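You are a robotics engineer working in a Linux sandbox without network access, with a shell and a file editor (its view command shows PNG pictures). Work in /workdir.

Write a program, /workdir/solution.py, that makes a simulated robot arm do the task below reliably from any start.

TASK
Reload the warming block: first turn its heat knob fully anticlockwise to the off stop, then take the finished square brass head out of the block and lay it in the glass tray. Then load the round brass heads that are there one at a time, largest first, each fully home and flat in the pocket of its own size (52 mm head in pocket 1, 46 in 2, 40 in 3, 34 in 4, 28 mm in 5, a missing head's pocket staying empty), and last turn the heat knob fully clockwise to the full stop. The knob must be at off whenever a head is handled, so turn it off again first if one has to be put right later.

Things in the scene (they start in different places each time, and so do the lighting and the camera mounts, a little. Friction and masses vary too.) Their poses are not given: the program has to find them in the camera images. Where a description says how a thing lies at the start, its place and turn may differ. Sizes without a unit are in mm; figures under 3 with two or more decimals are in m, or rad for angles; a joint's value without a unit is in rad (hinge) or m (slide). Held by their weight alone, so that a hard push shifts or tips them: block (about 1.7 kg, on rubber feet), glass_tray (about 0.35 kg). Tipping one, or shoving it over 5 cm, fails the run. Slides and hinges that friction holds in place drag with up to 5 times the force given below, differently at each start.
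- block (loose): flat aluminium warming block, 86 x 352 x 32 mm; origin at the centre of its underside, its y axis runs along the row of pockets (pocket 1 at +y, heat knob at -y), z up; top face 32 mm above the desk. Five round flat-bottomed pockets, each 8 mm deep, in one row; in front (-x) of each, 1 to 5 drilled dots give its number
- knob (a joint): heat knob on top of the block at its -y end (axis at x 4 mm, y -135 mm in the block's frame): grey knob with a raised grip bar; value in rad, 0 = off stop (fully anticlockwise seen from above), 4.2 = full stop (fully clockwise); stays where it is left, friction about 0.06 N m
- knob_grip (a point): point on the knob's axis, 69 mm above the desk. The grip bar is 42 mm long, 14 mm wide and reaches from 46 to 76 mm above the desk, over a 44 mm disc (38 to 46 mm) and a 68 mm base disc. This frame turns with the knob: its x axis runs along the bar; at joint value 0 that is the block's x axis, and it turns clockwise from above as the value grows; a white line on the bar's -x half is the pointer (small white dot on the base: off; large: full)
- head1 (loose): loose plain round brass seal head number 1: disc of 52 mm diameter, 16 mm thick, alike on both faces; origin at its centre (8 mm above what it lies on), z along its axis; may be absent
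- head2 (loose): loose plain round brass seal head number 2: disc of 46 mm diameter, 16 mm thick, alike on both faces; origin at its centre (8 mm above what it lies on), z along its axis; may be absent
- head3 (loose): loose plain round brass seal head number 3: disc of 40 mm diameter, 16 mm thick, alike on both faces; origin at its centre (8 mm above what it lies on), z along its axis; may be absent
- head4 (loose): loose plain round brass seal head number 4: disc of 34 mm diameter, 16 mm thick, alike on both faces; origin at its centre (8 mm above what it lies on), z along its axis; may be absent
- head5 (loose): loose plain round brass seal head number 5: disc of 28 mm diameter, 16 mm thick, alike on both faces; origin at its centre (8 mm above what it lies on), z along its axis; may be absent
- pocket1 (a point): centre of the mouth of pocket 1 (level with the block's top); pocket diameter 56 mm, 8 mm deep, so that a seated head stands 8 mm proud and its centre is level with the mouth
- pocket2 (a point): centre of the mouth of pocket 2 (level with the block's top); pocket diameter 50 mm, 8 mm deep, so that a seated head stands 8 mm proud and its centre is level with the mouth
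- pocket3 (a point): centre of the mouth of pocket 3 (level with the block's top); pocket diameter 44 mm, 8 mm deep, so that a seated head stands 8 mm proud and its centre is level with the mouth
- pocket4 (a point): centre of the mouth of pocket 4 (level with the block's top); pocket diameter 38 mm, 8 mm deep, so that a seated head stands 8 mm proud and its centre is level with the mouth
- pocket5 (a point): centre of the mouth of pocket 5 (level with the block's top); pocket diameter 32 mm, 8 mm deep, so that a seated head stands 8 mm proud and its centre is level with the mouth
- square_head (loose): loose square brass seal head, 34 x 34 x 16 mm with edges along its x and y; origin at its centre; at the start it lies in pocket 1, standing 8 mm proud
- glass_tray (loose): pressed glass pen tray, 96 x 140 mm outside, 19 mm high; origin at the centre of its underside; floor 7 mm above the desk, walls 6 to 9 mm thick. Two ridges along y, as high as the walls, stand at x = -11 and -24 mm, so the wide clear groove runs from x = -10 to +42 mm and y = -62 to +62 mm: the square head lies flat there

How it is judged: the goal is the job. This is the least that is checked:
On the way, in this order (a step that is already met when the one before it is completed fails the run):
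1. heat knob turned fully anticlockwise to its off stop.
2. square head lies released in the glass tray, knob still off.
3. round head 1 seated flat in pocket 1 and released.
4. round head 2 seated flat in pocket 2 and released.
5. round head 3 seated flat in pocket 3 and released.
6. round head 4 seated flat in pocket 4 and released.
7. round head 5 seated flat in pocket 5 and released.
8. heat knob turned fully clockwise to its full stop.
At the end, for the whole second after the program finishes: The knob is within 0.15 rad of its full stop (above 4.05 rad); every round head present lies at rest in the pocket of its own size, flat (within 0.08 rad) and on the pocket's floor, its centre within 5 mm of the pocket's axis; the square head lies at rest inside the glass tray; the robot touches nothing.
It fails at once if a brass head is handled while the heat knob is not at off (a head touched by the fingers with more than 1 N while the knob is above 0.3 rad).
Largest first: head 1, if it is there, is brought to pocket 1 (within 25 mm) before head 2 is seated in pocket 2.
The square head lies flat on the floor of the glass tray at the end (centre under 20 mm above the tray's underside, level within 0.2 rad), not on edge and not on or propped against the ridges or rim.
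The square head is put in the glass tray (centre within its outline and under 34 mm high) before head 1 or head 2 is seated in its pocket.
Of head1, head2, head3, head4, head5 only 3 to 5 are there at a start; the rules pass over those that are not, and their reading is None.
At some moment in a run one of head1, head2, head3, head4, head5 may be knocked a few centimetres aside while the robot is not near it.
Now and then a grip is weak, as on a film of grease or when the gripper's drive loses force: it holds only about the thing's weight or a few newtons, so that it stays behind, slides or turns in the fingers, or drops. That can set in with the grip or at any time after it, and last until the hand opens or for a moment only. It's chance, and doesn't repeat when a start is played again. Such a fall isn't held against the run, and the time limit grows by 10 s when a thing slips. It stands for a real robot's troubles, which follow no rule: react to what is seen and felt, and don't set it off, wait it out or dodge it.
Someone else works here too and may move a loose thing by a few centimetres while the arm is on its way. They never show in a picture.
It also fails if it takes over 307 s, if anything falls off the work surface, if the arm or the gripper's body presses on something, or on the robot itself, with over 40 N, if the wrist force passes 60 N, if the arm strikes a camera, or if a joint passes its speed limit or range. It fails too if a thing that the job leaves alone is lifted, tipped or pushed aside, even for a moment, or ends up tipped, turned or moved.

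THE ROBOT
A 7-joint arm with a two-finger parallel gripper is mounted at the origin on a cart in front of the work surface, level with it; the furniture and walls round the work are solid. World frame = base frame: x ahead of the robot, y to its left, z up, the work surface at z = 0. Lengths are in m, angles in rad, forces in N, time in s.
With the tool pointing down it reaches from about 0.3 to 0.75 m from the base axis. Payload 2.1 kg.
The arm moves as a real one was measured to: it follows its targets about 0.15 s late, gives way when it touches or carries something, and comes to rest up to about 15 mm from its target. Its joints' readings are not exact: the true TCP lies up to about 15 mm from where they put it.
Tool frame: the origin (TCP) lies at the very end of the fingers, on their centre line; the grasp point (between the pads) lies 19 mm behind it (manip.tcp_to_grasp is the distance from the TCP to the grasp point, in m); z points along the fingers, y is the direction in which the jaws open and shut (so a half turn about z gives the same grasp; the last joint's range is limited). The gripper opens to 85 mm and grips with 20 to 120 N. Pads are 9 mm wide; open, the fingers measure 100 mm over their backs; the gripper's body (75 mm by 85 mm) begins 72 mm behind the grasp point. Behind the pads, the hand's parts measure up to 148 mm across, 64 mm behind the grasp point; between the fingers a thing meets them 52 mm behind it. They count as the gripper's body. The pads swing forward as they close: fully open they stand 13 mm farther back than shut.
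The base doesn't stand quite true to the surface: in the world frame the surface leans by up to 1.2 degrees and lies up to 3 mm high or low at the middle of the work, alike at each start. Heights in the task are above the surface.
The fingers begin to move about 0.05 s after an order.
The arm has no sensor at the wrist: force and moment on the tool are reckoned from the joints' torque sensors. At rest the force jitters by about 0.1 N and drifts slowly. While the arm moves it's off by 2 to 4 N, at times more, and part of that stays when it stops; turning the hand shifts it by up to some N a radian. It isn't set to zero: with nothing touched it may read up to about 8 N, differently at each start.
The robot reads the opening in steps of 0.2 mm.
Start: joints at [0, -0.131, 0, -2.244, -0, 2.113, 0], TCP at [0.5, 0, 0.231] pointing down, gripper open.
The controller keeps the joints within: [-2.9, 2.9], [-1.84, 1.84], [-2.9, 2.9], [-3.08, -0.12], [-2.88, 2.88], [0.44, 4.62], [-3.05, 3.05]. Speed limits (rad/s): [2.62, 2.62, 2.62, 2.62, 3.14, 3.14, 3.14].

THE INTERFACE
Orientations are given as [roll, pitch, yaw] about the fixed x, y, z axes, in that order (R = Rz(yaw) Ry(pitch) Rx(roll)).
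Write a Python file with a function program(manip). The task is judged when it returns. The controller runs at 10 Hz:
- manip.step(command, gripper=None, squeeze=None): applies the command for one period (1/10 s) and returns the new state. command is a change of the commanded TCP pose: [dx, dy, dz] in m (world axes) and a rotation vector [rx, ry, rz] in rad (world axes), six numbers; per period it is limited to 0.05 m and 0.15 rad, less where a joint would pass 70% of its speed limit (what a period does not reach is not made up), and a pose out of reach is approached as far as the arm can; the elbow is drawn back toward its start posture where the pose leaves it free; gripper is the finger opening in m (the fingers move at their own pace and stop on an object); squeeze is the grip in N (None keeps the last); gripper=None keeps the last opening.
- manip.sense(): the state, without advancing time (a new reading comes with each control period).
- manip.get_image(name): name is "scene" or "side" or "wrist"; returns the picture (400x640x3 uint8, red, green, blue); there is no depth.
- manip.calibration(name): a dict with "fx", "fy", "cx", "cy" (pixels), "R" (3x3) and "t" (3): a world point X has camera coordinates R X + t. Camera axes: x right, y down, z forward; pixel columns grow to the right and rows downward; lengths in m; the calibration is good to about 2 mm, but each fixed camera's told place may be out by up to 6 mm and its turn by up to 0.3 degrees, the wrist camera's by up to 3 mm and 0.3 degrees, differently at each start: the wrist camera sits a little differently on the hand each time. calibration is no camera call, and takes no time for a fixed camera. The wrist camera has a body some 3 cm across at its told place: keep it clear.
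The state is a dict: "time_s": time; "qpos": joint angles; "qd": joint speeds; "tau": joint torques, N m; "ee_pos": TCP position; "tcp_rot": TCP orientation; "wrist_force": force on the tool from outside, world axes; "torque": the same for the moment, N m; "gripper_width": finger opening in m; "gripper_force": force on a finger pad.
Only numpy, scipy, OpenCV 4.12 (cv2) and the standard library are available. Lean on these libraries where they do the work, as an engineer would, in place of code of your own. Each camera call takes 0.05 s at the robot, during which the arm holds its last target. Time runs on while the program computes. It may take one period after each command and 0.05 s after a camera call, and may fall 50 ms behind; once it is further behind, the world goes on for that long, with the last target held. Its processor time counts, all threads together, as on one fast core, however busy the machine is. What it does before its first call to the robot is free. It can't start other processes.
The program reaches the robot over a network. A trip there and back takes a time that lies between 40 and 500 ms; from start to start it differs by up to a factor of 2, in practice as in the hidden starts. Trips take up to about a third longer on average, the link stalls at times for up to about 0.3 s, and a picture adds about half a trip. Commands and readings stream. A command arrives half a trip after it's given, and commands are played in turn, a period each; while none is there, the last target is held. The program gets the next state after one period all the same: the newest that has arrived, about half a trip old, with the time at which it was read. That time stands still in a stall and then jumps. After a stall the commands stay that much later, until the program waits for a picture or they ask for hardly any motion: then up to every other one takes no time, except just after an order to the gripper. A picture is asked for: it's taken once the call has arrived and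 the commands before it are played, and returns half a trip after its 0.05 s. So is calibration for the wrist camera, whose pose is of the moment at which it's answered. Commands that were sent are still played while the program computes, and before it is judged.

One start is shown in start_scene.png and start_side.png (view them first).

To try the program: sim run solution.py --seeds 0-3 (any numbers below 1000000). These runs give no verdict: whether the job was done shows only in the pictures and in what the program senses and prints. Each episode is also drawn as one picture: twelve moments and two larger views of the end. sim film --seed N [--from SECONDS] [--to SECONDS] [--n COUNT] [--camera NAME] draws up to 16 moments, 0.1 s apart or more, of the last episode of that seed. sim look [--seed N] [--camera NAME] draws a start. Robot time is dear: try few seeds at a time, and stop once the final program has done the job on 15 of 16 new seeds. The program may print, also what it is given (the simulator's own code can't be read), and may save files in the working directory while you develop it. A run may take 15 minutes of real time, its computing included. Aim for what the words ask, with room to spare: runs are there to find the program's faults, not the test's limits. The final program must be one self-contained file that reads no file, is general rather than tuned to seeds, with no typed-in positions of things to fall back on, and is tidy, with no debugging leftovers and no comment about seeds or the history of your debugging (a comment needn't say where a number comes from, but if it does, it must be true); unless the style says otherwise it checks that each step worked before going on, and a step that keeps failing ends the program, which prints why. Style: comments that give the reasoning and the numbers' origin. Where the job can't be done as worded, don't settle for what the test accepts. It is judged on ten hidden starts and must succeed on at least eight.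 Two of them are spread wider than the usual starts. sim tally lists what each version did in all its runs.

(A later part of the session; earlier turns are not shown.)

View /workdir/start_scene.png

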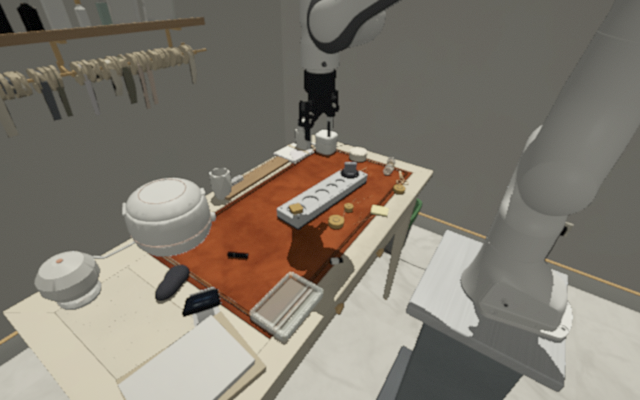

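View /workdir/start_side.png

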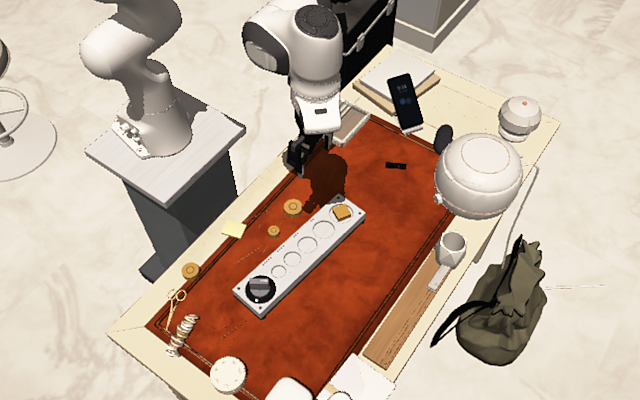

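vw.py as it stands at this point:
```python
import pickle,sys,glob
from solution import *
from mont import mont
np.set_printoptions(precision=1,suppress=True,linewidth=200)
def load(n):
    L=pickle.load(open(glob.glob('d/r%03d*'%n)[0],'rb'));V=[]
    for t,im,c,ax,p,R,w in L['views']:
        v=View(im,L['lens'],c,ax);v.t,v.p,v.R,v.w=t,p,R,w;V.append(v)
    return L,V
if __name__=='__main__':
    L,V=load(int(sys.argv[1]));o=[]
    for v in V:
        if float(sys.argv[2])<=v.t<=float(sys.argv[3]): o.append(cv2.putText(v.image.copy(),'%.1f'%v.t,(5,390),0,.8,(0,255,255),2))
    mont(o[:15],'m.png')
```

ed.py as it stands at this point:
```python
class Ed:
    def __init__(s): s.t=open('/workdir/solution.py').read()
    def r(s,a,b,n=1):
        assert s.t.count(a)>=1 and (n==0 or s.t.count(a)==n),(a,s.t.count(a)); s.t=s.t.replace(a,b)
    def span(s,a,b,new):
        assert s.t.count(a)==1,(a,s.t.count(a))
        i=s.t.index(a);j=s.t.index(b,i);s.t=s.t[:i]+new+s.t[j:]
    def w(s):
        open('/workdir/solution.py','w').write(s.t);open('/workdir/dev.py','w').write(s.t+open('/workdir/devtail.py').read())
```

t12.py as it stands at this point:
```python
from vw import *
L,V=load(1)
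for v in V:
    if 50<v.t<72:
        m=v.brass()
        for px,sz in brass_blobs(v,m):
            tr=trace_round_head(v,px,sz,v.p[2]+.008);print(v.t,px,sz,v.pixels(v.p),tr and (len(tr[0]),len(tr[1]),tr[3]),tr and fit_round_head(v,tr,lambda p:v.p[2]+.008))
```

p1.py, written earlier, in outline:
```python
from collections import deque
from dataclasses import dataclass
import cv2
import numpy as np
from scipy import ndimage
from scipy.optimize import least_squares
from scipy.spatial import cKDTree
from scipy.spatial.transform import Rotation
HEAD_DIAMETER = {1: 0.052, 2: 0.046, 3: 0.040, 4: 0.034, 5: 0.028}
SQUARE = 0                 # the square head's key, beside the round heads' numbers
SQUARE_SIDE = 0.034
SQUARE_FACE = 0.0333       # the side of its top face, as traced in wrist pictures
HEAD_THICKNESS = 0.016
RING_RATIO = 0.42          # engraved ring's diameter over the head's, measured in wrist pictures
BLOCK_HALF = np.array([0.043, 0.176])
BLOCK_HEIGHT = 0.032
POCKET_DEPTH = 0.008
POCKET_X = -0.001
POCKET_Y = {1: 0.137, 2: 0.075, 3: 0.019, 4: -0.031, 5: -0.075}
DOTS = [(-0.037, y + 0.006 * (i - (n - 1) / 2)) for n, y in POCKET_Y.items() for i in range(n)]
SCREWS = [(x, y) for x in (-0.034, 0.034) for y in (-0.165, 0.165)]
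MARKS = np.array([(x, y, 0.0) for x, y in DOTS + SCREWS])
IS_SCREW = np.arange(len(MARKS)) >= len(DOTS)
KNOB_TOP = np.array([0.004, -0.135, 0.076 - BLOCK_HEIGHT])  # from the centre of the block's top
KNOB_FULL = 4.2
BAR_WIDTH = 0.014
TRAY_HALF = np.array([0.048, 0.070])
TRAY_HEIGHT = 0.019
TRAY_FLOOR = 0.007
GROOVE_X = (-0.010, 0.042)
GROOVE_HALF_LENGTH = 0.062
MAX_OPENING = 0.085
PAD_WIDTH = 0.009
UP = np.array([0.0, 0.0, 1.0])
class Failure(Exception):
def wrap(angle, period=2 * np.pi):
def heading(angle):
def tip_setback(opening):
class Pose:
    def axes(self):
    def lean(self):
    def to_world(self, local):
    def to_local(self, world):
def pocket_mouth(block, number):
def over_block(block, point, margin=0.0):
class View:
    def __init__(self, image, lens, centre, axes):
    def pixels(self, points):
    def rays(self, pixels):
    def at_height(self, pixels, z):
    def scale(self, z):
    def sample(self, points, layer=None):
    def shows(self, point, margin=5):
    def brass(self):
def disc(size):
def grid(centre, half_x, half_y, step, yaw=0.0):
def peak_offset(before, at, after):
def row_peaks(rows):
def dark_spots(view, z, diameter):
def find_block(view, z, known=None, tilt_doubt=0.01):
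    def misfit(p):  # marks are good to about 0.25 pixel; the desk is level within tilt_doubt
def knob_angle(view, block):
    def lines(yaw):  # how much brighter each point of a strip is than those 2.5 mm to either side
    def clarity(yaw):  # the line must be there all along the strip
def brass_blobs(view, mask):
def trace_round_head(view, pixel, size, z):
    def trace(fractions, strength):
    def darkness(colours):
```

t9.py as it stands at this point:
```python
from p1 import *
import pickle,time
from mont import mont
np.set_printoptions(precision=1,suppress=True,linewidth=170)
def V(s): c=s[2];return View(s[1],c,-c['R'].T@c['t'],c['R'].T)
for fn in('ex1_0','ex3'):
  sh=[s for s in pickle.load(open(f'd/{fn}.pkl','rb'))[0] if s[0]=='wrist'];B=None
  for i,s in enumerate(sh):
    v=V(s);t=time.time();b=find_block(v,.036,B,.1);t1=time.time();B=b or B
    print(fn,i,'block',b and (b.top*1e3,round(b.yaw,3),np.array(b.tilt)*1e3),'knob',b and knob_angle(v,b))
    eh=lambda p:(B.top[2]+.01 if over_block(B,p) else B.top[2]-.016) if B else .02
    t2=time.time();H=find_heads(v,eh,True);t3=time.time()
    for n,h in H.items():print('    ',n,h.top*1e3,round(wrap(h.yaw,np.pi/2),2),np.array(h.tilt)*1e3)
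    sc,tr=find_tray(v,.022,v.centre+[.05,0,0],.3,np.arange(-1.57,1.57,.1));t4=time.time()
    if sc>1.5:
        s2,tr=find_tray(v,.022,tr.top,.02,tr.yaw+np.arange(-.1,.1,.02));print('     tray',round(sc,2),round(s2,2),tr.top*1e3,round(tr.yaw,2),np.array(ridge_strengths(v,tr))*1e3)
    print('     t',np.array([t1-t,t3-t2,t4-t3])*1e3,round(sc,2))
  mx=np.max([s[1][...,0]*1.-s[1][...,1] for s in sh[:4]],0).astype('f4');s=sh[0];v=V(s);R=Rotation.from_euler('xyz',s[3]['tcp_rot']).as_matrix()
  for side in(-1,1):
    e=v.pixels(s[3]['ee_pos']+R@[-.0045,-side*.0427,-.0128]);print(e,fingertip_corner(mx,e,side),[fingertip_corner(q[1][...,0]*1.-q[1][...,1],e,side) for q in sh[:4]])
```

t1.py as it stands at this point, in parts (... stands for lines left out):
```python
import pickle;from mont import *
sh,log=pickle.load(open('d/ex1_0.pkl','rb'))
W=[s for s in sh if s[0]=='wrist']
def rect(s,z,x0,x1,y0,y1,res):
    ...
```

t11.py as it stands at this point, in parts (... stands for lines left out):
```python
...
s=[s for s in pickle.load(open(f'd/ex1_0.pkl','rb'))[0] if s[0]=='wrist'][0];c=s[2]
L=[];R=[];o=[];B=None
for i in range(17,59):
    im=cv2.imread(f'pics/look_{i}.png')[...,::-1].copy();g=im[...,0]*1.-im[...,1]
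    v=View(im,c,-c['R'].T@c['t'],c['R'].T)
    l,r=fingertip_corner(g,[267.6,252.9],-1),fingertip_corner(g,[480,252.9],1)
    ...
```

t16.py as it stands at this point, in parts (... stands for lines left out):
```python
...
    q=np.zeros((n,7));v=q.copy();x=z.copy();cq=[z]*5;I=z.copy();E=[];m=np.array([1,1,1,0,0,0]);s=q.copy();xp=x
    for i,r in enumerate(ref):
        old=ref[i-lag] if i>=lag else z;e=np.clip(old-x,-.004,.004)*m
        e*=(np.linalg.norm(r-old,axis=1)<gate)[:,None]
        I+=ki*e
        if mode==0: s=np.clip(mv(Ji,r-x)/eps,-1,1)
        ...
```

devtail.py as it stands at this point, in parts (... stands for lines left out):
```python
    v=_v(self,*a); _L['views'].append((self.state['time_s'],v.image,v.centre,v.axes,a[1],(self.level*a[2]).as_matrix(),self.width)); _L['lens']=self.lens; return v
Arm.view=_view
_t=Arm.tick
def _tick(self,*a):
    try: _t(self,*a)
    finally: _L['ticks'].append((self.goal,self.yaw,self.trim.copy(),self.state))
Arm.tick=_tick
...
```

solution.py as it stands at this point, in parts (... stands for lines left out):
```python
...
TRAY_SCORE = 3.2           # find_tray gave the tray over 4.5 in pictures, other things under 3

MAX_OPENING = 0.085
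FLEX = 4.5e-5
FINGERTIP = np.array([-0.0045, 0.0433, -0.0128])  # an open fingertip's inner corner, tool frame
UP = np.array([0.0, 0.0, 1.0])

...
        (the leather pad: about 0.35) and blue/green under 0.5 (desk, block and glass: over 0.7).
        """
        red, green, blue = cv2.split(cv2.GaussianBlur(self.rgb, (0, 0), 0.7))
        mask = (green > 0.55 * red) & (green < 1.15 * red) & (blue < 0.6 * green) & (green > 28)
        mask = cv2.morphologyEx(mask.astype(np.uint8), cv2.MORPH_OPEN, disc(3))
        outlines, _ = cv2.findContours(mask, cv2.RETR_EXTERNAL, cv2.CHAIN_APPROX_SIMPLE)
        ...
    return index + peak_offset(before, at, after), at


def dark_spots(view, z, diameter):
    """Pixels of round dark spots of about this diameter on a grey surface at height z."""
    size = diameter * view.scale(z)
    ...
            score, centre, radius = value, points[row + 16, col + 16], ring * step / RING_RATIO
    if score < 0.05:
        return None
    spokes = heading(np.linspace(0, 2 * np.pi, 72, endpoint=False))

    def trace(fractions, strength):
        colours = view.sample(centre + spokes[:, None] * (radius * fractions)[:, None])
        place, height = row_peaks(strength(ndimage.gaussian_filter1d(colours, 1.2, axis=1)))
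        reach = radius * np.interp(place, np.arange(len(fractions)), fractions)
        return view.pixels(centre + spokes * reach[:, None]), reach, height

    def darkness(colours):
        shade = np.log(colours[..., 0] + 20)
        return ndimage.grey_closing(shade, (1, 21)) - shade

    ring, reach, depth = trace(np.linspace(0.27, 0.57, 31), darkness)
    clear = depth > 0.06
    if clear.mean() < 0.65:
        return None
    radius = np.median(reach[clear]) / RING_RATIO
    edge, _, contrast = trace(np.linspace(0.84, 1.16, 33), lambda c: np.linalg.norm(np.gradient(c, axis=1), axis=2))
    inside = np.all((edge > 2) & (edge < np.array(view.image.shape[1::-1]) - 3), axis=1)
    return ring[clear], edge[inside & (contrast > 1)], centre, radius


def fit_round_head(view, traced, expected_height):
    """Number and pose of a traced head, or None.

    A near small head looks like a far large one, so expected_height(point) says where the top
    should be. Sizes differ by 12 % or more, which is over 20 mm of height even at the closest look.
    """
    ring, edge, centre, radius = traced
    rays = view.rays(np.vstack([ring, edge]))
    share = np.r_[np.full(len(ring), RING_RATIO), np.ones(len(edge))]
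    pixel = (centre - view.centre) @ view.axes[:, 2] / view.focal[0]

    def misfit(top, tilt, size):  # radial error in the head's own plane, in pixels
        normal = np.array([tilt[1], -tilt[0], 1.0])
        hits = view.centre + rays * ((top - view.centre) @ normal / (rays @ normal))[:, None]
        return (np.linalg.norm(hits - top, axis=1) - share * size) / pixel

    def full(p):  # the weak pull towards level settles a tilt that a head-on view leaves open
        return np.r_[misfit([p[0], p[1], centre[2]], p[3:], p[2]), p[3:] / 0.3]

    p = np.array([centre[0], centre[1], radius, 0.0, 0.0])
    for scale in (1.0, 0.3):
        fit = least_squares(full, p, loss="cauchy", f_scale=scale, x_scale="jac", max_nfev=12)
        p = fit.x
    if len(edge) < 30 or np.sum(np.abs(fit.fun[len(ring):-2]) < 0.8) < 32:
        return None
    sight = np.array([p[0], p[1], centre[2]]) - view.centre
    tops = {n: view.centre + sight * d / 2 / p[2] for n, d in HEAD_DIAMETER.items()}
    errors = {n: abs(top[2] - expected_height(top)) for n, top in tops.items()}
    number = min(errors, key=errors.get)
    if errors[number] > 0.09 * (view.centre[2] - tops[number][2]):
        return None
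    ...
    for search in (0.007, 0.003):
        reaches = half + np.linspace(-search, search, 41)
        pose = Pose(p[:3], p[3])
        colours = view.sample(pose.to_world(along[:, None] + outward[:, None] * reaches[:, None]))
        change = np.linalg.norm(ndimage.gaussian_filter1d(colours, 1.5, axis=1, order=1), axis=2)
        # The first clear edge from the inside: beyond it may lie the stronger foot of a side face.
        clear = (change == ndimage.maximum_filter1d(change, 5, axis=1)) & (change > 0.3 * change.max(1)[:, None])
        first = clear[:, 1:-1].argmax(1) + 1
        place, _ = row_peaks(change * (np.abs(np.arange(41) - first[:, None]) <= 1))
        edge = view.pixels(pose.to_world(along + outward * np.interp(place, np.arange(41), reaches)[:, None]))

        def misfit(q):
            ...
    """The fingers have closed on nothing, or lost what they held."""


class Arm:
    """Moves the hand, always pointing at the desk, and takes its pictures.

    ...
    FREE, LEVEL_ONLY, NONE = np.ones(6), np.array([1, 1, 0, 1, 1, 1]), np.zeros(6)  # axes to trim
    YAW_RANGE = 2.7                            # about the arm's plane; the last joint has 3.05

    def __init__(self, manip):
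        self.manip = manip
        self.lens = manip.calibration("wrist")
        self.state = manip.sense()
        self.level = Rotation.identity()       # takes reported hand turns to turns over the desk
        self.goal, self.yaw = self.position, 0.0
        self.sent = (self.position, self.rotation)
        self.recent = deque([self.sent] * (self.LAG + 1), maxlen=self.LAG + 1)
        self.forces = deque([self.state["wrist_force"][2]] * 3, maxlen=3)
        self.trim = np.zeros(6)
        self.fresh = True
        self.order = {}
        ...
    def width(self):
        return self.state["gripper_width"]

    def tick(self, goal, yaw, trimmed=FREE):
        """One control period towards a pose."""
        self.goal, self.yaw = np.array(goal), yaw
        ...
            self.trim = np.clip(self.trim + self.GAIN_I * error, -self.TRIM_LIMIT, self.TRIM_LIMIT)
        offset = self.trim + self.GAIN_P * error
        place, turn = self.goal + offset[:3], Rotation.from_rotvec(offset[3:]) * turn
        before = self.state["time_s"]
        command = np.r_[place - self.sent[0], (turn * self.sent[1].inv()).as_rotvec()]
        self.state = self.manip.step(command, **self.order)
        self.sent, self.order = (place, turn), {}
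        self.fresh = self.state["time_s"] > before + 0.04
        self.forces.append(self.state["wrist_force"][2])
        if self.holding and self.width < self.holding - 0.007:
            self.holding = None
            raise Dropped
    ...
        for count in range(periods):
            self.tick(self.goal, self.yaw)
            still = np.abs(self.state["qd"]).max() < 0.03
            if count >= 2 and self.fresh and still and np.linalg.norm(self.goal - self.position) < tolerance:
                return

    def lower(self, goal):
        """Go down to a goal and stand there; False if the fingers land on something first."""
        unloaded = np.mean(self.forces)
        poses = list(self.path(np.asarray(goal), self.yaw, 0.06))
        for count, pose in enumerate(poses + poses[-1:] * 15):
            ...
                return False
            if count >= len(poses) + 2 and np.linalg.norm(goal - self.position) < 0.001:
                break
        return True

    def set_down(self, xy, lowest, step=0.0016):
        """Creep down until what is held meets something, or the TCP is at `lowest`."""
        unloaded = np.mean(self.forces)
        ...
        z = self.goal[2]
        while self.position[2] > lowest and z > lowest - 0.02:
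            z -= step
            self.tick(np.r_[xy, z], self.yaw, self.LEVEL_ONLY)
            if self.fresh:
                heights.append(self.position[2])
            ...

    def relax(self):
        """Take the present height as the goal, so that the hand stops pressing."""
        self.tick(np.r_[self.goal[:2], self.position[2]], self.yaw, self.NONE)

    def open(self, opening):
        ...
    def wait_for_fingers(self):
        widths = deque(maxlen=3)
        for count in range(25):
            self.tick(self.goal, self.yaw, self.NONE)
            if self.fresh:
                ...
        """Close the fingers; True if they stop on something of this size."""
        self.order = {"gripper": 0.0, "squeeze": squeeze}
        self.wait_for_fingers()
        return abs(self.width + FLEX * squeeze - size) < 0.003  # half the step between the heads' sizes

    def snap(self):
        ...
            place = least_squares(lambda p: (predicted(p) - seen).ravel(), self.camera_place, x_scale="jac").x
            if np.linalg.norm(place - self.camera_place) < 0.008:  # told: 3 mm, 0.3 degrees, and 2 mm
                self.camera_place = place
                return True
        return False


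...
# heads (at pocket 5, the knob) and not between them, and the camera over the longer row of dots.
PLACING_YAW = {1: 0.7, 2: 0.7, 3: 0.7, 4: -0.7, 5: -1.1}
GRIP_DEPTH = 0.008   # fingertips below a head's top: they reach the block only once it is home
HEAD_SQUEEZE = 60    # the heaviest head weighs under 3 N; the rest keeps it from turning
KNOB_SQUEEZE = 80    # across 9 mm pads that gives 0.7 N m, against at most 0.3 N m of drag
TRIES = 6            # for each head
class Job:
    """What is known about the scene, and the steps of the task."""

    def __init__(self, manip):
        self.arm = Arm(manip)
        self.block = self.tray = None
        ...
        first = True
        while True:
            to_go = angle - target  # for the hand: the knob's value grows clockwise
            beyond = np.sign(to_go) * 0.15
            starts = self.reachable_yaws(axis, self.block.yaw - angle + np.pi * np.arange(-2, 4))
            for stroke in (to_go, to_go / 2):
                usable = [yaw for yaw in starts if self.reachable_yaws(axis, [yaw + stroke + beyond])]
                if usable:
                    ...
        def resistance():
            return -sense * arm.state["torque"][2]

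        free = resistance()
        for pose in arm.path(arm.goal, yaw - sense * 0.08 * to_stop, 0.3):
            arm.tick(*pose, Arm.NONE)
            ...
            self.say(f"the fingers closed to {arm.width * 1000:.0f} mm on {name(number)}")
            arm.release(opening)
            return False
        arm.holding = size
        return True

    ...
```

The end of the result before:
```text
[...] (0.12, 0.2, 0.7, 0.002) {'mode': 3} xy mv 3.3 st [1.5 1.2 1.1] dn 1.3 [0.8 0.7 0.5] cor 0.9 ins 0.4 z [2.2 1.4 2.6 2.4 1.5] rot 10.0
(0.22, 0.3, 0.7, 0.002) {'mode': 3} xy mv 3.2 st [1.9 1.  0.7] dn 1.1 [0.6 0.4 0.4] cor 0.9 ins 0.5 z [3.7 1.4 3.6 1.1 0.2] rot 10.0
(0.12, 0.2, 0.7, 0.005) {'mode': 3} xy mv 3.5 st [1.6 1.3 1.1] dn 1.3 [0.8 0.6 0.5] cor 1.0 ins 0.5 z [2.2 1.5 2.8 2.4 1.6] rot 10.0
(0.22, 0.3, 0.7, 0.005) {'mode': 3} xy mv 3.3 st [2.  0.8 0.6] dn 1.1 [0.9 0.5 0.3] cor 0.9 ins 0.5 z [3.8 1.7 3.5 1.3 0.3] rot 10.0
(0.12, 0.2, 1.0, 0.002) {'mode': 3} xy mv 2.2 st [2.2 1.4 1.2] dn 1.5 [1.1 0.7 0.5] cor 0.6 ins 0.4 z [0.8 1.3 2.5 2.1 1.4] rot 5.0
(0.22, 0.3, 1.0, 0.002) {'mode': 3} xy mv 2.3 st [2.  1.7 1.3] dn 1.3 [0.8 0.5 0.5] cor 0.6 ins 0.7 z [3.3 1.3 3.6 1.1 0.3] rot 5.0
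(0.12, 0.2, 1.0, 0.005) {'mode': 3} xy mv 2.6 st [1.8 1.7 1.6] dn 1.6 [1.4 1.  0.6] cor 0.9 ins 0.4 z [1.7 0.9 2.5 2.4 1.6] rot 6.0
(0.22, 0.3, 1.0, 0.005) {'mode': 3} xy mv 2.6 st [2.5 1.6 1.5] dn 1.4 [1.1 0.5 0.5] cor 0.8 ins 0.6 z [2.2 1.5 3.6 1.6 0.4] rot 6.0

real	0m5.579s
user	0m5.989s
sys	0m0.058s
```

```bash
cd /workdir; sed -i 's/        e\*=(np.linalg.norm(r-old,axis=1)<gate)\[:,None\]/&\n        e*=abs(r-old)<.003/' t16.py; python3 -c "
from t16 import *
for ex in (0,2):
  for a in [(.15,.2,.9,.003),(.2,.2,.9,.003),(.2,.3,.9,.002),(.25,.3,.9,.003),(.2,.3,1.05,.003),(.2,.5,.9,.003)]: show(*a,extra=ex)
"
cat > t17.py <<'E'
from vw import *
def V(s): c=s[2];return View(s[1],c,-c['R'].T@c['t'],c['R'].T)
c=[s for s in pickle.load(open(f'd/ex1_0.pkl','rb'))[0] if s[0]=='wrist'][0][2]
R={}
for i in range(17,59):
    v=View(cv2.imread(f'pics/look_{i}.png')[...,::-1].copy(),c,-c['R'].T@c['t'],c['R'].T)
    for px,sz in brass_blobs(v,v.brass()):
        tr=trace_round_head(v,px,sz,.02);f=tr and fit_round_head(v,tr,lambda p:.02)
        if f:
            r=[np.median(np.linalg.norm(v.at_height(p,f[1].top[2])-f[1].top,axis=1)) for p in tr[:2]];R.setdefault(f[0],[]).append(r[0]/r[1])
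for k in sorted(R): print(k,len(R[k]),round(np.median(R[k]),4),round(np.std(R[k]),4))
E
python3 t17.py
```

```text
(0.15, 0.2, 0.9, 0.003) {'extra': 0} xy mv 2.5 st [1.1 0.9 0.8] dn 1.4 [0.8 0.9 0.8] cor 0.9 ins 0.7 z [0.8 0.6 0.9 0.6 0.6] rot 5.0
(0.2, 0.2, 0.9, 0.003) {'extra': 0} xy mv 2.7 st [1.1 1.  0.9] dn 1.5 [0.9 0.8 0.7] cor 0.8 ins 0.7 z [0.8 0.8 0.9 0.8 0.7] rot 5.0
(0.2, 0.3, 0.9, 0.002) {'extra': 0} xy mv 2.6 st [1.3 0.9 0.8] dn 1.5 [0.9 0.9 0.6] cor 0.8 ins 0.7 z [0.9 0.7 0.7 1.  0.7] rot 4.0
(0.25, 0.3, 0.9, 0.003) {'extra': 0} xy mv 2.7 st [1.4 0.9 0.8] dn 1.6 [0.9 0.9 0.7] cor 0.9 ins 0.7 z [1.1 0.8 0.8 1.  0.7] rot 4.0
(0.2, 0.3, 1.05, 0.003) {'extra': 0} xy mv 2.4 st [1.2 1.  0.8] dn 1.6 [1.2 1.  0.7] cor 0.8 ins 1.2 z [1.4 1.1 1.  1.4 0.9] rot 3.0
(0.2, 0.5, 0.9, 0.003) {'extra': 0} xy mv 2.9 st [1.6 1.  0.9] dn 1.6 [0.9 0.9 0.6] cor 0.7 ins 0.7 z [1.  0.8 0.8 0.9 0.7] rot 4.0
(0.15, 0.2, 0.9, 0.003) {'extra': 2} xy mv 3.8 st [1.6 1.8 1.6] dn 1.8 [1.3 1.1 1. ] cor 1.0 ins 0.8 z [3.3 1.3 0.7 0.7 0.6] rot 5.0
(0.2, 0.2, 0.9, 0.003) {'extra': 2} xy mv 4.2 st [1.8 2.2 1.8] dn 1.9 [1.4 1.3 1.1] cor 1.2 ins 0.9 z [2.5 1.3 0.9 0.8 0.8] rot 5.0
(0.2, 0.3, 0.9, 0.002) {'extra': 2} xy mv 4.2 st [2.4 2.4 1.9] dn 2.3 [1.4 1.7 1.2] cor 1.2 ins 1.0 z [2.5 1.5 0.8 0.7 0.8] rot 5.0
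(0.25, 0.3, 0.9, 0.003) {'extra': 2} xy mv 4.4 st [2.6 2.9 2. ] dn 2.4 [1.6 1.9 1.3] cor 1.5 ins 1.5 z [1.9 1.4 1.1 1.  1. ] rot 4.0
(0.2, 0.3, 1.05, 0.003) {'extra': 2} xy mv 4.1 st [3.  2.2 2.1] dn 2.7 [1.5 1.7 2.2] cor 2.0 ins 2.0 z [3.  3.3 1.  1.1 1.4] rot 6.0
(0.2, 0.5, 0.9, 0.003) {'extra': 2} xy mv 4.8 st [3.5 2.8 2.1] dn 2.8 [1.4 1.4 1.1] cor 1.4 ins 1.2 z [2.4 1.9 0.7 0.8 0.8] rot 5.0
1 30 0.4177 0.0018
2 35 0.4191 0.0023
3 27 0.4192 0.0029
4 33 0.4199 0.0031
5 27 0.4215 0.0041
```

```bash
cd /workdir; python3 - <<'E'
from ed import Ed
e=Ed()
e.span('''class Arm:''','''    def __init__(self, manip):
        self.manip = manip''','''def jacobian(joints, tcp):
    """The arm's Jacobian at the TCP. The links are a Franka's, which reproduce the reported TCP."""
    links = [(0, 0.333, 0), (0, 0, -1), (0, 0.316, 1), (0.0825, 0, 1), (-0.0825, 0.384, -1), (0, 0, 1), (0.088, 0, 1)]
    axes, origin, columns = np.eye(3), np.zeros(3), []
    for (length, offset, quarter_turns), angle in zip(links, joints):
        origin = origin + length * axes[:, 0]
        axes = axes @ Rotation.from_euler("XZ", [quarter_turns * np.pi / 2, angle]).as_matrix()
        origin = origin + offset * axes[:, 2]
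        columns.append(np.r_[np.cross(axes[:, 2], tcp - origin), axes[:, 2]])
    return np.array(columns).T


class Arm:
    """Moves the hand, always pointing at the desk, and takes its pictures.

    The arm is a soft spring with dry friction in its joints, and left alone it strays up to 10 mm
    sideways on a straight descent. So the target leads by what it takes to overcome most of each
    joint's friction, and a PI loop on the reported position trims away the rest, and the sag.
    """
    DOWN = Rotation.from_euler("x", np.pi)
    # A rough spring-and-friction model, matched to logged moves; only the ratios matter.
    JOINT_STIFFNESS = np.diag([40.0, 30, 50, 25, 35, 25, 10])
    TOOL_STIFFNESS = np.diag([250.0, 250, 250, 5, 5, 5])
    FRICTION = 0.9 * np.array([0.26, 0.53, 0.37, 0.73, 0.90, 1.08, 0.35])  # all of it would hunt
    FRICTION_BAND = 0.003        # joint error at which the full lead is given
    LAG = 4                      # periods from a command to its reading, from ramp tests
    GAIN_I, GAIN_P = 0.18, 0.25  # stable in that model with two periods more lag
    TRIM_LIMIT = 0.018           # the arm rests up to 15 mm from its target
    YAW_RANGE = 2.6              # either side of the arm's plane; the last joint has 3.05

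''')
e.r("self.trim = np.zeros(6)","self.trim = np.zeros(3)")
e.r("self.recent = deque([self.sent] * (self.LAG + 1), maxlen=self.LAG + 1)","self.recent = deque([self.goal] * (self.LAG + 1), maxlen=self.LAG + 1)")
e.span("    def tick(self","        before = self.state",'''    def correction(self, turn):
        """What to add to the goal (shift, then rotation vector) for the hand to get there."""
        # Compare with the goal that is due by now, and only along axes on which it is steady.
        due = self.recent[0]
        steady = (np.abs(self.goal - due) < 0.003) & (np.linalg.norm(self.goal - due) < 0.025)
        error = np.clip(due - self.position, -0.004, 0.004) * steady
        if self.fresh:  # a stalled link repeats its reading
            self.trim = np.clip(self.trim + self.GAIN_I * error, -self.TRIM_LIMIT, self.TRIM_LIMIT)
        arm = jacobian(self.state["qpos"], self.position)
        to_go = np.linalg.pinv(arm) @ np.r_[self.goal - self.position, (turn * self.rotation.inv()).as_rotvec()]
        friction = self.FRICTION * np.clip(to_go / self.FRICTION_BAND, -1, 1)
        lead = arm @ np.linalg.solve(arm.T @ self.TOOL_STIFFNESS @ arm + self.JOINT_STIFFNESS, friction)
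        return lead + np.r_[self.trim + self.GAIN_P * error, 0, 0, 0]

    def tick(self, goal, yaw, yielding=False):
        """One control period towards a pose. A yielding arm doesn't fight what holds it back."""
        self.goal, self.yaw = np.array(goal), yaw
        self.recent.append(self.goal)
        turn = self.level.inv() * Rotation.from_euler("z", yaw) * self.DOWN
        offset = np.r_[self.trim, 0, 0, 0] if yielding else self.correction(turn)
        place, turn = self.goal + offset[:3], Rotation.from_rotvec(offset[3:]) * turn
''')
e.r("self.yaw, self.LEVEL_ONLY)","self.yaw)")
e.r("self.yaw, self.NONE)","self.yaw, yielding=True)",0)
e.r("Arm.NONE)","yielding=True)",0)
e.r('''            if count >= 2 and self.fresh and still and np.linalg.norm(self.goal - self.position) < tolerance:
                return
''','''            if count >= 2 and self.fresh and still and np.linalg.norm(self.goal - self.position) < tolerance:
                break
        # Commands are increments and a clipped one is lost, which a large lasting error betrays.
        if still and (self.sent[1] * self.rotation.inv()).magnitude() > 0.1:
            self.sent = (self.sent[0], self.rotation)
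''')
e.r("FLEX = 4.5e-5\n","FLEX = 7e-5                # the opening reads this much less per N of grip (measured: 5e-5 to 9e-5)\n")
e.r("FLEX * squeeze","FLEX * self.state[\"gripper_force\"]")
e.r("HEAD_SQUEEZE = 60","HEAD_SQUEEZE = 40")
e.r("self.holding - 0.007","self.holding - 0.004")
e.r("arm.holding = size","arm.holding = arm.width")
e.r("(green > 28)","(green > 32)")
# knob
e.r("for stroke in (to_go, to_go / 2):","for stroke in to_go * np.array([1.0, 0.6, 0.5, 0.4]):")
e.r("beyond = np.sign(to_go) * 0.15","beyond = np.sign(to_go) * 0.1")
e.span("        free = resistance()","        return True\n\n    # ---- the heads",'''        free, drag = resistance(), deque(maxlen=4)
        poses = list(arm.path(arm.goal, yaw, 0.3))
        for pose in poses + poses[-1:]:
            arm.tick(*pose, yielding=True)
            drag.append(resistance())
            if drag[-1] > free + 1.4 or arm.width > BAR_WIDTH + 0.008:
                return False
        # Wrist and pads twist, so the knob trails the command by about 0.15 rad. Creep on until
        # the stop pushes back, well short of the 2 N m or so that would spin the block.
        while to_stop and sense * (arm.yaw - yaw) < 0.3 and resistance() < np.mean(drag) + 0.4:
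            arm.tick(arm.goal, arm.yaw + sense * 0.02, yielding=True)
''')
# round head tracing
e.span("    spokes = heading(np.linspace(0, 2 * np.pi, 72","    sight = np.array",'''    spokes = heading(np.linspace(0, 2 * np.pi, 72, endpoint=False))

    def along_spokes(reaches):
        return view.sample(centre + spokes[:, None] * reaches[..., None])

    reaches = radius * np.linspace(0.27, 0.57, 31)
    shade = np.log(ndimage.gaussian_filter1d(along_spokes(reaches[None])[..., 0], 1.2, axis=1) + 20)
    place, depth = row_peaks(ndimage.grey_closing(shade, (1, 21)) - shade)
    reach, clear = np.interp(place, np.arange(31), reaches), depth > 0.06
    if clear.mean() < 0.65:
        return None
    ring = view.pixels(centre + spokes * reach[:, None])[clear]
    # The ring, a slightly offset ellipse, says within a few per cent where the top edge must be.
    x, y, _ = spokes.T
    shape = np.c_[x, y, np.ones(72), x * y, x * x - y * y]
    k = least_squares(lambda k: (shape @ k - reach)[clear], [0, 0, np.median(reach), 0, 0],
                      lambda k: shape[clear], loss="soft_l1", f_scale=0.005 * radius).x
    radius = k[2] / RING_RATIO
    expected = shape[:, :2] @ k[:2] + shape[:, 2:] @ k[2:] / RING_RATIO
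    search = np.linspace(-1, 1, 21) * max(0.06 * radius, 2.5 / view.scale(z))
    place = first_edges(along_spokes(expected[:, None] + search))
    edge = view.pixels(centre + spokes * (expected + np.interp(place, np.arange(21), search))[:, None])
    inside = np.all((edge > 2) & (edge < np.array(view.image.shape[1::-1]) - 3), axis=1)
    return ring, edge[inside], centre, radius


def fit_round_head(view, traced, expected_height):
    """Number and pose of a traced head, or None.

    A near small head looks like a far large one, so expected_height(point) says where the top
    should be. Sizes differ by 12 % or more, which is over 20 mm of height even at the closest look.
    """
    ring, edge, centre, radius = traced
    rays = view.rays(np.vstack([ring, edge]))
    share = np.r_[np.full(len(ring), RING_RATIO), np.ones(len(edge))]
    pixel = (centre - view.centre) @ view.axes[:, 2] / view.focal[0]

    def misfit(p):  # radial error in the head's own plane, in pixels
        top, normal = np.array([p[0], p[1], centre[2]]), np.array([p[4], -p[3], 1.0])
        hits = view.centre + rays * ((top - view.centre) @ normal / (rays @ normal))[:, None]
        # The weak pull towards level settles a tilt that a head-on view leaves open.
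        return np.r_[(np.linalg.norm(hits - top, axis=1) - share * p[2]) / pixel, p[3:] / 0.3]

    p = np.array([centre[0], centre[1], radius, 0.0, 0.0])
    for scale in (1.0, 0.35):
        fit = least_squares(misfit, p, loss="cauchy", f_scale=scale, x_scale="jac", max_nfev=12)
        p = fit.x
    on_line = np.abs(fit.fun[:-2]) < 0.9
    if on_line[:len(ring)].sum() < 42 or on_line[len(ring):].sum() < 26:  # of 72; fingers hide some
        return None
''')
e.r('''def dark_spots(''','''def first_edges(colours):
    """Sub-sample place of the first clear colour edge in each row.

    Going out from a head's top face, the foot of its side may follow with a stronger edge.
    """
    change = np.linalg.norm(ndimage.gaussian_filter1d(colours, 1.5, axis=1, order=1, mode="nearest"), axis=2)
    clear = (change == ndimage.maximum_filter1d(change, 5, axis=1)) & (change > 0.3 * change.max(1)[:, None])
    first = clear[:, 1:-1].argmax(1) + 1
    return row_peaks(change * (np.abs(np.arange(change.shape[1]) - first[:, None]) <= 1))[0]


def dark_spots(''')
e.span("        colours = view.sample(pose.to_world(along","        edge = view.pixels(pose","        place = first_edges(view.sample(pose.to_world(along[:, None] + outward[:, None] * reaches[:, None])))\n")
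e.w()
E
sed -i 's/def _tick(self,\*a):/def _tick(self,*a,**k):/; s/try: _t(self,\*a)/try: _t(self,*a,**k)/' devtail.py; cat solution.py devtail.py > dev.py; python3 t12.py | grep -v 'None None'; sed -i 's/from p1/from solution/' t11.py t9.py; python3 t9.py | grep '^     [1-5] '; time sim run dev.py --seeds 1
```

```text
50.9917 [366. 253.] 59.32971954345703 [363.2 256.3] (72, 72, np.float64(0.026377510344314813)) (1, Pose(top=array([0.6, 0.1, 0.1]), yaw=0.0, tilt=(np.float64(0.0028752744136230583), np.float64(-0.0024308003121120626))))
52.95 [366. 253.] 59.18138885498047 [363.2 256.3] (72, 72, np.float64(0.026362315560921244)) (1, Pose(top=array([0.6, 0.1, 0.1]), yaw=0.0, tilt=(np.float64(0.00763893074739989), np.float64(0.0230993633077629))))
60.5917 [363. 187.] 39.69640350341797 [363.2 256.3] (72, 72, np.float64(0.016300328163387053)) (4, Pose(top=array([0.5, 0.2, 0.1]), yaw=0.0, tilt=(np.float64(0.0008538586396892599), np.float64(-0.001141474568494314))))
63.25 [358. 247.] 55.76141357421875 [363.2 256.3] (72, 72, np.float64(0.02404937719451844)) (2, Pose(top=array([0.5, 0.2, 0. ]), yaw=0.0, tilt=(np.float64(0.00772639174646674), np.float64(-0.0020572155600169836))))
68.2 [366. 256.] 58.962379455566406 [363.2 256.3] (72, 72, np.float64(0.026360096286426972)) (1, Pose(top=array([0.6, 0.1, 0.1]), yaw=0.0, tilt=(np.float64(0.0014313746863044959), np.float64(-0.021082784603805454))))
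70.8667 [366. 256.] 58.79213333129883 [363.2 256.3] (72, 72, np.float64(0.026293906291064387)) (1, Pose(top=array([0.6, 0.1, 0.1]), yaw=0.0, tilt=(np.float64(-0.00201049130974516), np.float64(0.01131809987490251))))
     1 [477.7 209.1  16. ] 0.0 [-29.3 -40.7]
     2 [ 479.8 -185.4   23.8] 0.0 [-20.1 -40.5]
     1 [479.9 207.6  13.1] 0.0 [-16.2 -40. ]
     2 [ 480.4 -187.8   22.7] 0.0 [-31.7 -30.8]
     5 [ 520.  -350.9   20.6] 0.0 [-37.5 -41.9]
     1 [482.2 210.6  17. ] 0.0 [-50.9 -87.4]
     2 [ 482.7 -183.    24.3] 0.0 [-14.9 -33.4]
     2 [ 476.  -187.5    8.8] 0.0 [650.4 192.5]
     5 [ 515.  -349.5   23.8] 0.0 [-11.  -33.4]
     1 [477.3 208.4  12.6] 0.0 [-26.7 -36.1]
     2 [ 478.8 -186.9   22.4] 0.0 [-10.  -35.1]
     1 [480.4 215.6  19.7] 0.0 [ -8.2 -32.7]
     1 [523.  130.2  20.4] 0.0 [-23.1 -45. ]
     3 [411.5 175.5  13.5] 0.0 [-17.1 -38. ]
     4 [ 381.1 -216.3   20.2] 0.0 [-18.7 -33.5]
     5 [443.3 -80.8  17.4] 0.0 [ -3.6 -77.5]
     1 [519.6 123.5  16.4] 0.0 [-36.1 -35.1]
     2 [ 363.8 -293.    22.3] 0.0 [-37.3 -65.9]
     4 [ 377.9 -219.9   17.4] 0.0 [-92.  -14.3]
     5 [440.7 -83.6  13.5] 0.0 [-17.1 -57.6]
     1 [527.5 131.6  22.2] 0.0 [ -9.4 -63.3]
     3 [416.3 176.2  16. ] 0.0 [-26.4 -65.2]
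     5 [447.5 -79.8  20.1] 0.0 [-14.1 -58. ]
     1 [523.4 127.   18.6] 0.0 [-29.8 -35.5]
     1 [520.8 131.2  18.5] 0.0 [-20.2 -39.2]
     2 [ 366.6 -287.6   24.7] 0.0 [-21.  -34.3]
     4 [ 380.1 -215.    21.9] 0.0 [-15.6 -41.8]
     5 [442.7 -78.6  18.1] 0.0 [-22.1 -54.1]
seed 1: stopped at 327.01 s: out of time (327.01 s, 1.09 s of it while the program computed)
  peaks (forces smoothed over 0.04 s; joint_speed as a share of its limit): {'wrist_N': 14.71, 'joint_speed': 0.4}; upsets: ['head2 knocked at 40.1 s']
  printed:
    cam True [-2.1 -2.8 -0.4]
     11.2 s  found the block, the tray and heads [1, 2, 5]
     15.0 s  the knob is at 2.05 rad
          grip t=21.1 size 14 w 9.9 f 80 [2.4 1.4 1.2]
     27.5 s  the knob is at 0.18 rad
          grip t=32.7 size 14 w 10.7 f 76 [-1.4  0.2 -1.6]
     36.3 s  the knob is at 0.00 rad
          grip t=43.9 size 34 w 31.3 f 41 [-2.2  0.6 -2.3]
          set_down t=51.3 from 37.1 to 7.1 above lowest [0.4 0.6]
          groove [ 23.7 -13.9   0.9] 0.01
     53.9 s  the square head is in its place
          grip t=64.0 size 52 w 47.3 f 42 [4.3 2.3 4.3]
          held t=66.9 1 [-6.2  0.  -4.8] [22.4  2.3] to pocket [  4.2   1.8 -39. ]
          held t=69.6 1 [-6.2  0.1 -4.9] [16.2 10.6] to pocket [  1.9   2.9 -82.8]
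          held t=72.8 1 [-6.3  0.  -4.8] [15.2 15.6] to pocket [  6.7   3.3 -16.1]
          held t=77.6 1 [-6.3  0.1 -4.9] [11.9  8.4] to pocket [ -0.    0.1 -21.7]
          held t=80.8 1 [-6.2  0.  -4.7] [19.6  8.1] to pocket [  -5.5    0.3 -123. ]
          held t=84.6 1 [-6.3  0.1 -5. ] [11.9  8.2] to pocket [ -3.4  -0.  -25.2]
          held t=87.4 1 [-6.2  0.  -4.7] [16.   1.5] to pocket [   2.6    0.9 -158.4]
          held t=90.9 1 [-6.3  0.1 -5. ] [8.9 3.9] to pocket [ -0.1  -0.  -21.7]
          held t=94.2 1 [-6.2  0.1 -4.8] [21.3  2.3] to pocket [   0.     0.8 -198.9]
          set_down t=103.2 from 24.4 to 7.3 above lowest [-0.1  0.3]
          grip t=114.2 size 52 w 0.2 f 4 [4.6 4.2 8.8]
    114.2 s  the fingers closed to 0 mm on head 1
          grip t=125.3 size 52 w 46.2 f 40 [2.4 0.  3. ]
    125.3 s  the fingers closed to 46 mm on head 1
          grip t=136.4 size 52 w 48.7 f 43 [3.8 1.7 4. ]
          held t=139.4 1 [-3.9 -0.  -8.5] [-4.7 23.9] to pocket [  4.2  -0.8 -45.2]
          held t=142.1 1 [-4.   0.  -8.8] [-11.8  24.6] to pocket [  3.   -0.7 -19.2]
          held t=143.6 1 [-3.9  0.  -8.5] [-10.   33.9] to pocket [  0.8   0.6 -20.2]
          held t=146.6 1 [-3.8  0.  -8.5] [-6.8 27.8] to pocket [ -7.7  -0.9 -88.6]
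          held t=150.1 1 [-4.1  0.1 -9.1] [-18.6  24.7] to pocket [  4.1   0.3 -19.4]
          held t=152.2 1 [-3.9  0.  -8.5] [-10.   30.2] to pocket [  0.1  -0.6 -21.2]
          set_down t=153.8 from 15.2 to 0.2 above lowest [-0.4  0.2]
          seated? 1 [-0.4  0.7 -3.6] [-22.7 -13.3]
    156.0 s  head 1 is in its place
          grip t=165.9 size 46 w 43.2 f 42 [ 0.9 -0.9  2. ]
          held t=170.3 2 [-0.3 -0.1 -9.9] [13.7 28.1] to pocket [ -4.3  -2.5 -50.4]
          held t=173.0 2 [ -0.5  -0.1 -10.3] [-23.9  13.5] to pocket [  3.6   0.7 -19.9]
          held t=175.4 2 [-0.3 -0.1 -9.7] [-5.7 29. ] to pocket [  1.   -0.9 -19.1]
          held t=177.9 2 [ -0.4  -0.1 -10. ] [-0.4 16.3] to pocket [ -4.8  -2.4 -26.6]
          held t=180.3 2 [ -0.6  -0.1 -10.5] [-1.7  9.1] to pocket [  3.7  -1.2 -18.6]
          held t=182.7 2 [-0.3 -0.1 -9.5] [-15.3  19.6] to pocket [ -0.7  -0.  -20.6]
          set_down t=184.3 from 14.6 to 2.0 above lowest [1.1 0. ]
          seated? 2 [0.8 0.1 0.2] [-113.9  165.3]
    186.8 s  head 2 is not in its place
          seated? 2 [ 0.8  0.4 -0.4] [-105.1  155. ]
          grip t=195.0 size 46 w 43.6 f 40 [-0.   1.  -0.1]
          held t=198.9 2 [ -1.6   1.1 -10.4] [ 63.9 216.4] to pocket [  0.6   2.7 -44.2]
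          held t=201.8 2 [ -1.6   1.1 -10.4] [ 51.5 209.9] to pocket [ -5.3   0.6 -29.3]
          held t=204.1 2 [ -1.7   1.1 -10.4] [ 40.4 199.1] to pocket [  2.1   1.2 -20.9]
          held t=206.5 2 [ -1.6   1.1 -10.3] [ 51.1 201.9] to pocket [ -6.8  -0.2 -30.4]
          held t=208.9 2 [ -1.6   1.1 -10.5] [ 68.5 188.4] to pocket [  1.9   1.1 -21.2]
          held t=211.2 2 [ -1.6   1.1 -10.4] [ 56.6 206.7] to pocket [ -6.8   0.6 -30.6]
          held t=213.4 2 [ -1.6   1.1 -10.4] [ 54.3 201.6] to pocket [  2.1   0.7 -21.6]
          held t=215.8 2 [ -1.6   1.1 -10.3] [ 43.8 201.9] to pocket [ -4.7   0.5 -28.5]
          held t=216.9 2 [ -1.7   1.1 -10.5] [ 59.9 217. ] to pocket [  0.    0.8 -23. ]
          set_down t=222.7 from 27.7 to 2.4 above lowest [-0.7  1.2]
          seated? 2 [1.1 0.8 1. ] [-140.4  125.5]
          grip t=234.2 size 46 w 43.1 f 41 [0.8 0.  0.2]
          held t=237.7 2 [-0.3  0.6 -9. ] [  0.1 194. ] to pocket [ -1.3  -0.1 -43.4]
          held t=240.3 2 [-0.4  0.7 -9.1] [ -7.6 173.6] to pocket [ -1.3  -1.9 -24.7]
          held t=241.9 2 [-0.3  0.6 -8.8] [ -4.8 184.7] to pocket [ -4.3   0.7 -28.5]
          held t=242.8 2 [-0.3  0.7 -9. ] [ -2.2 183.7] to pocket [ -1.8   0.2 -25.4]
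          set_down t=244.3 from 19.4 to 2.0 above lowest [-0.1 -0.1]
          seated? 2 [-0.4  0.3 -3.1] [-11.  11.]
    246.6 s  head 2 is in its place
          grip t=257.8 size 28 w 23.4 f 39 [ 3.1 -1.3  3.8]
          held t=262.4 5 [-6.3 -0.2 -4.5] [-0.5 44.1] to pocket [  0.3  -6.2 -69.4]
          held t=266.5 5 [-5.8 -0.3 -3. ] [10.3 20.4] to pocket [ -5.2  -0.7 -26.5]
          held t=268.9 5 [-5.8 -0.3 -3.2] [18.9 15.5] to pocket [  1.8  -0.4 -19.8]
          held t=271.0 5 [-5.9 -0.3 -3.4] [27.2 12.9] to pocket [ -3.5   0.8 -25.4]
          held t=273.4 5 [-5.9 -0.3 -3.4] [23.4 17.2] to pocket [  3.2  -0.2 -17.3]
          held t=275.2 5 [-5.9 -0.3 -3.3] [16.2 21.9] to pocket [ -1.3   0.6 -22.6]
          held t=276.8 5 [-5.8 -0.4 -3.1] [21.2 15.6] to pocket [  1.1  -0.  -18.9]
          held t=277.5 5 [-5.8 -0.3 -3.2] [14.6 18.8] to pocket [  0.5   0.  -21.7]
          set_down t=278.8 from 15.7 to 2.7 above lowest [ 0.5 -0.2]
          seated? 5 [ 2.8 -3.1 -5.9] [30.9 29.7]
    280.5 s  head 5 is not in its place
          seated? 5 [ 2.7 -3.  -5.5] [35.9 16.2]
          grip t=288.2 size 28 w 0.0 f 2 [2.5 0.9 5.1]
    288.2 s  the fingers closed to 0 mm on head 5
          seated? 5 [ 1.1 -2.6 -5.7] [-2.6 25.3]
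    291.1 s  head 5 is in its place
    296.8 s  the knob is at -0.01 rad
          grip t=301.4 size 14 w 10.1 f 81 [2.8 1.6 3. ]
          grip t=311.9 size 14 w 10.4 f 80 [ 0.6 -0.9  0.2]
    319.3 s  the knob is at 4.17 rad
          groove [ 23.8 -13.4  -0.2] 0.0
    324.2 s  the square head is in its place
    level [21.3 37.5 -0. ]
    d/r002.pkl.489
seed 1 drawn, picture: /workdir/pics/film_6_1.png
1 run

real	6m2.736s
user	0m0.032s
sys	0m0.000s
```

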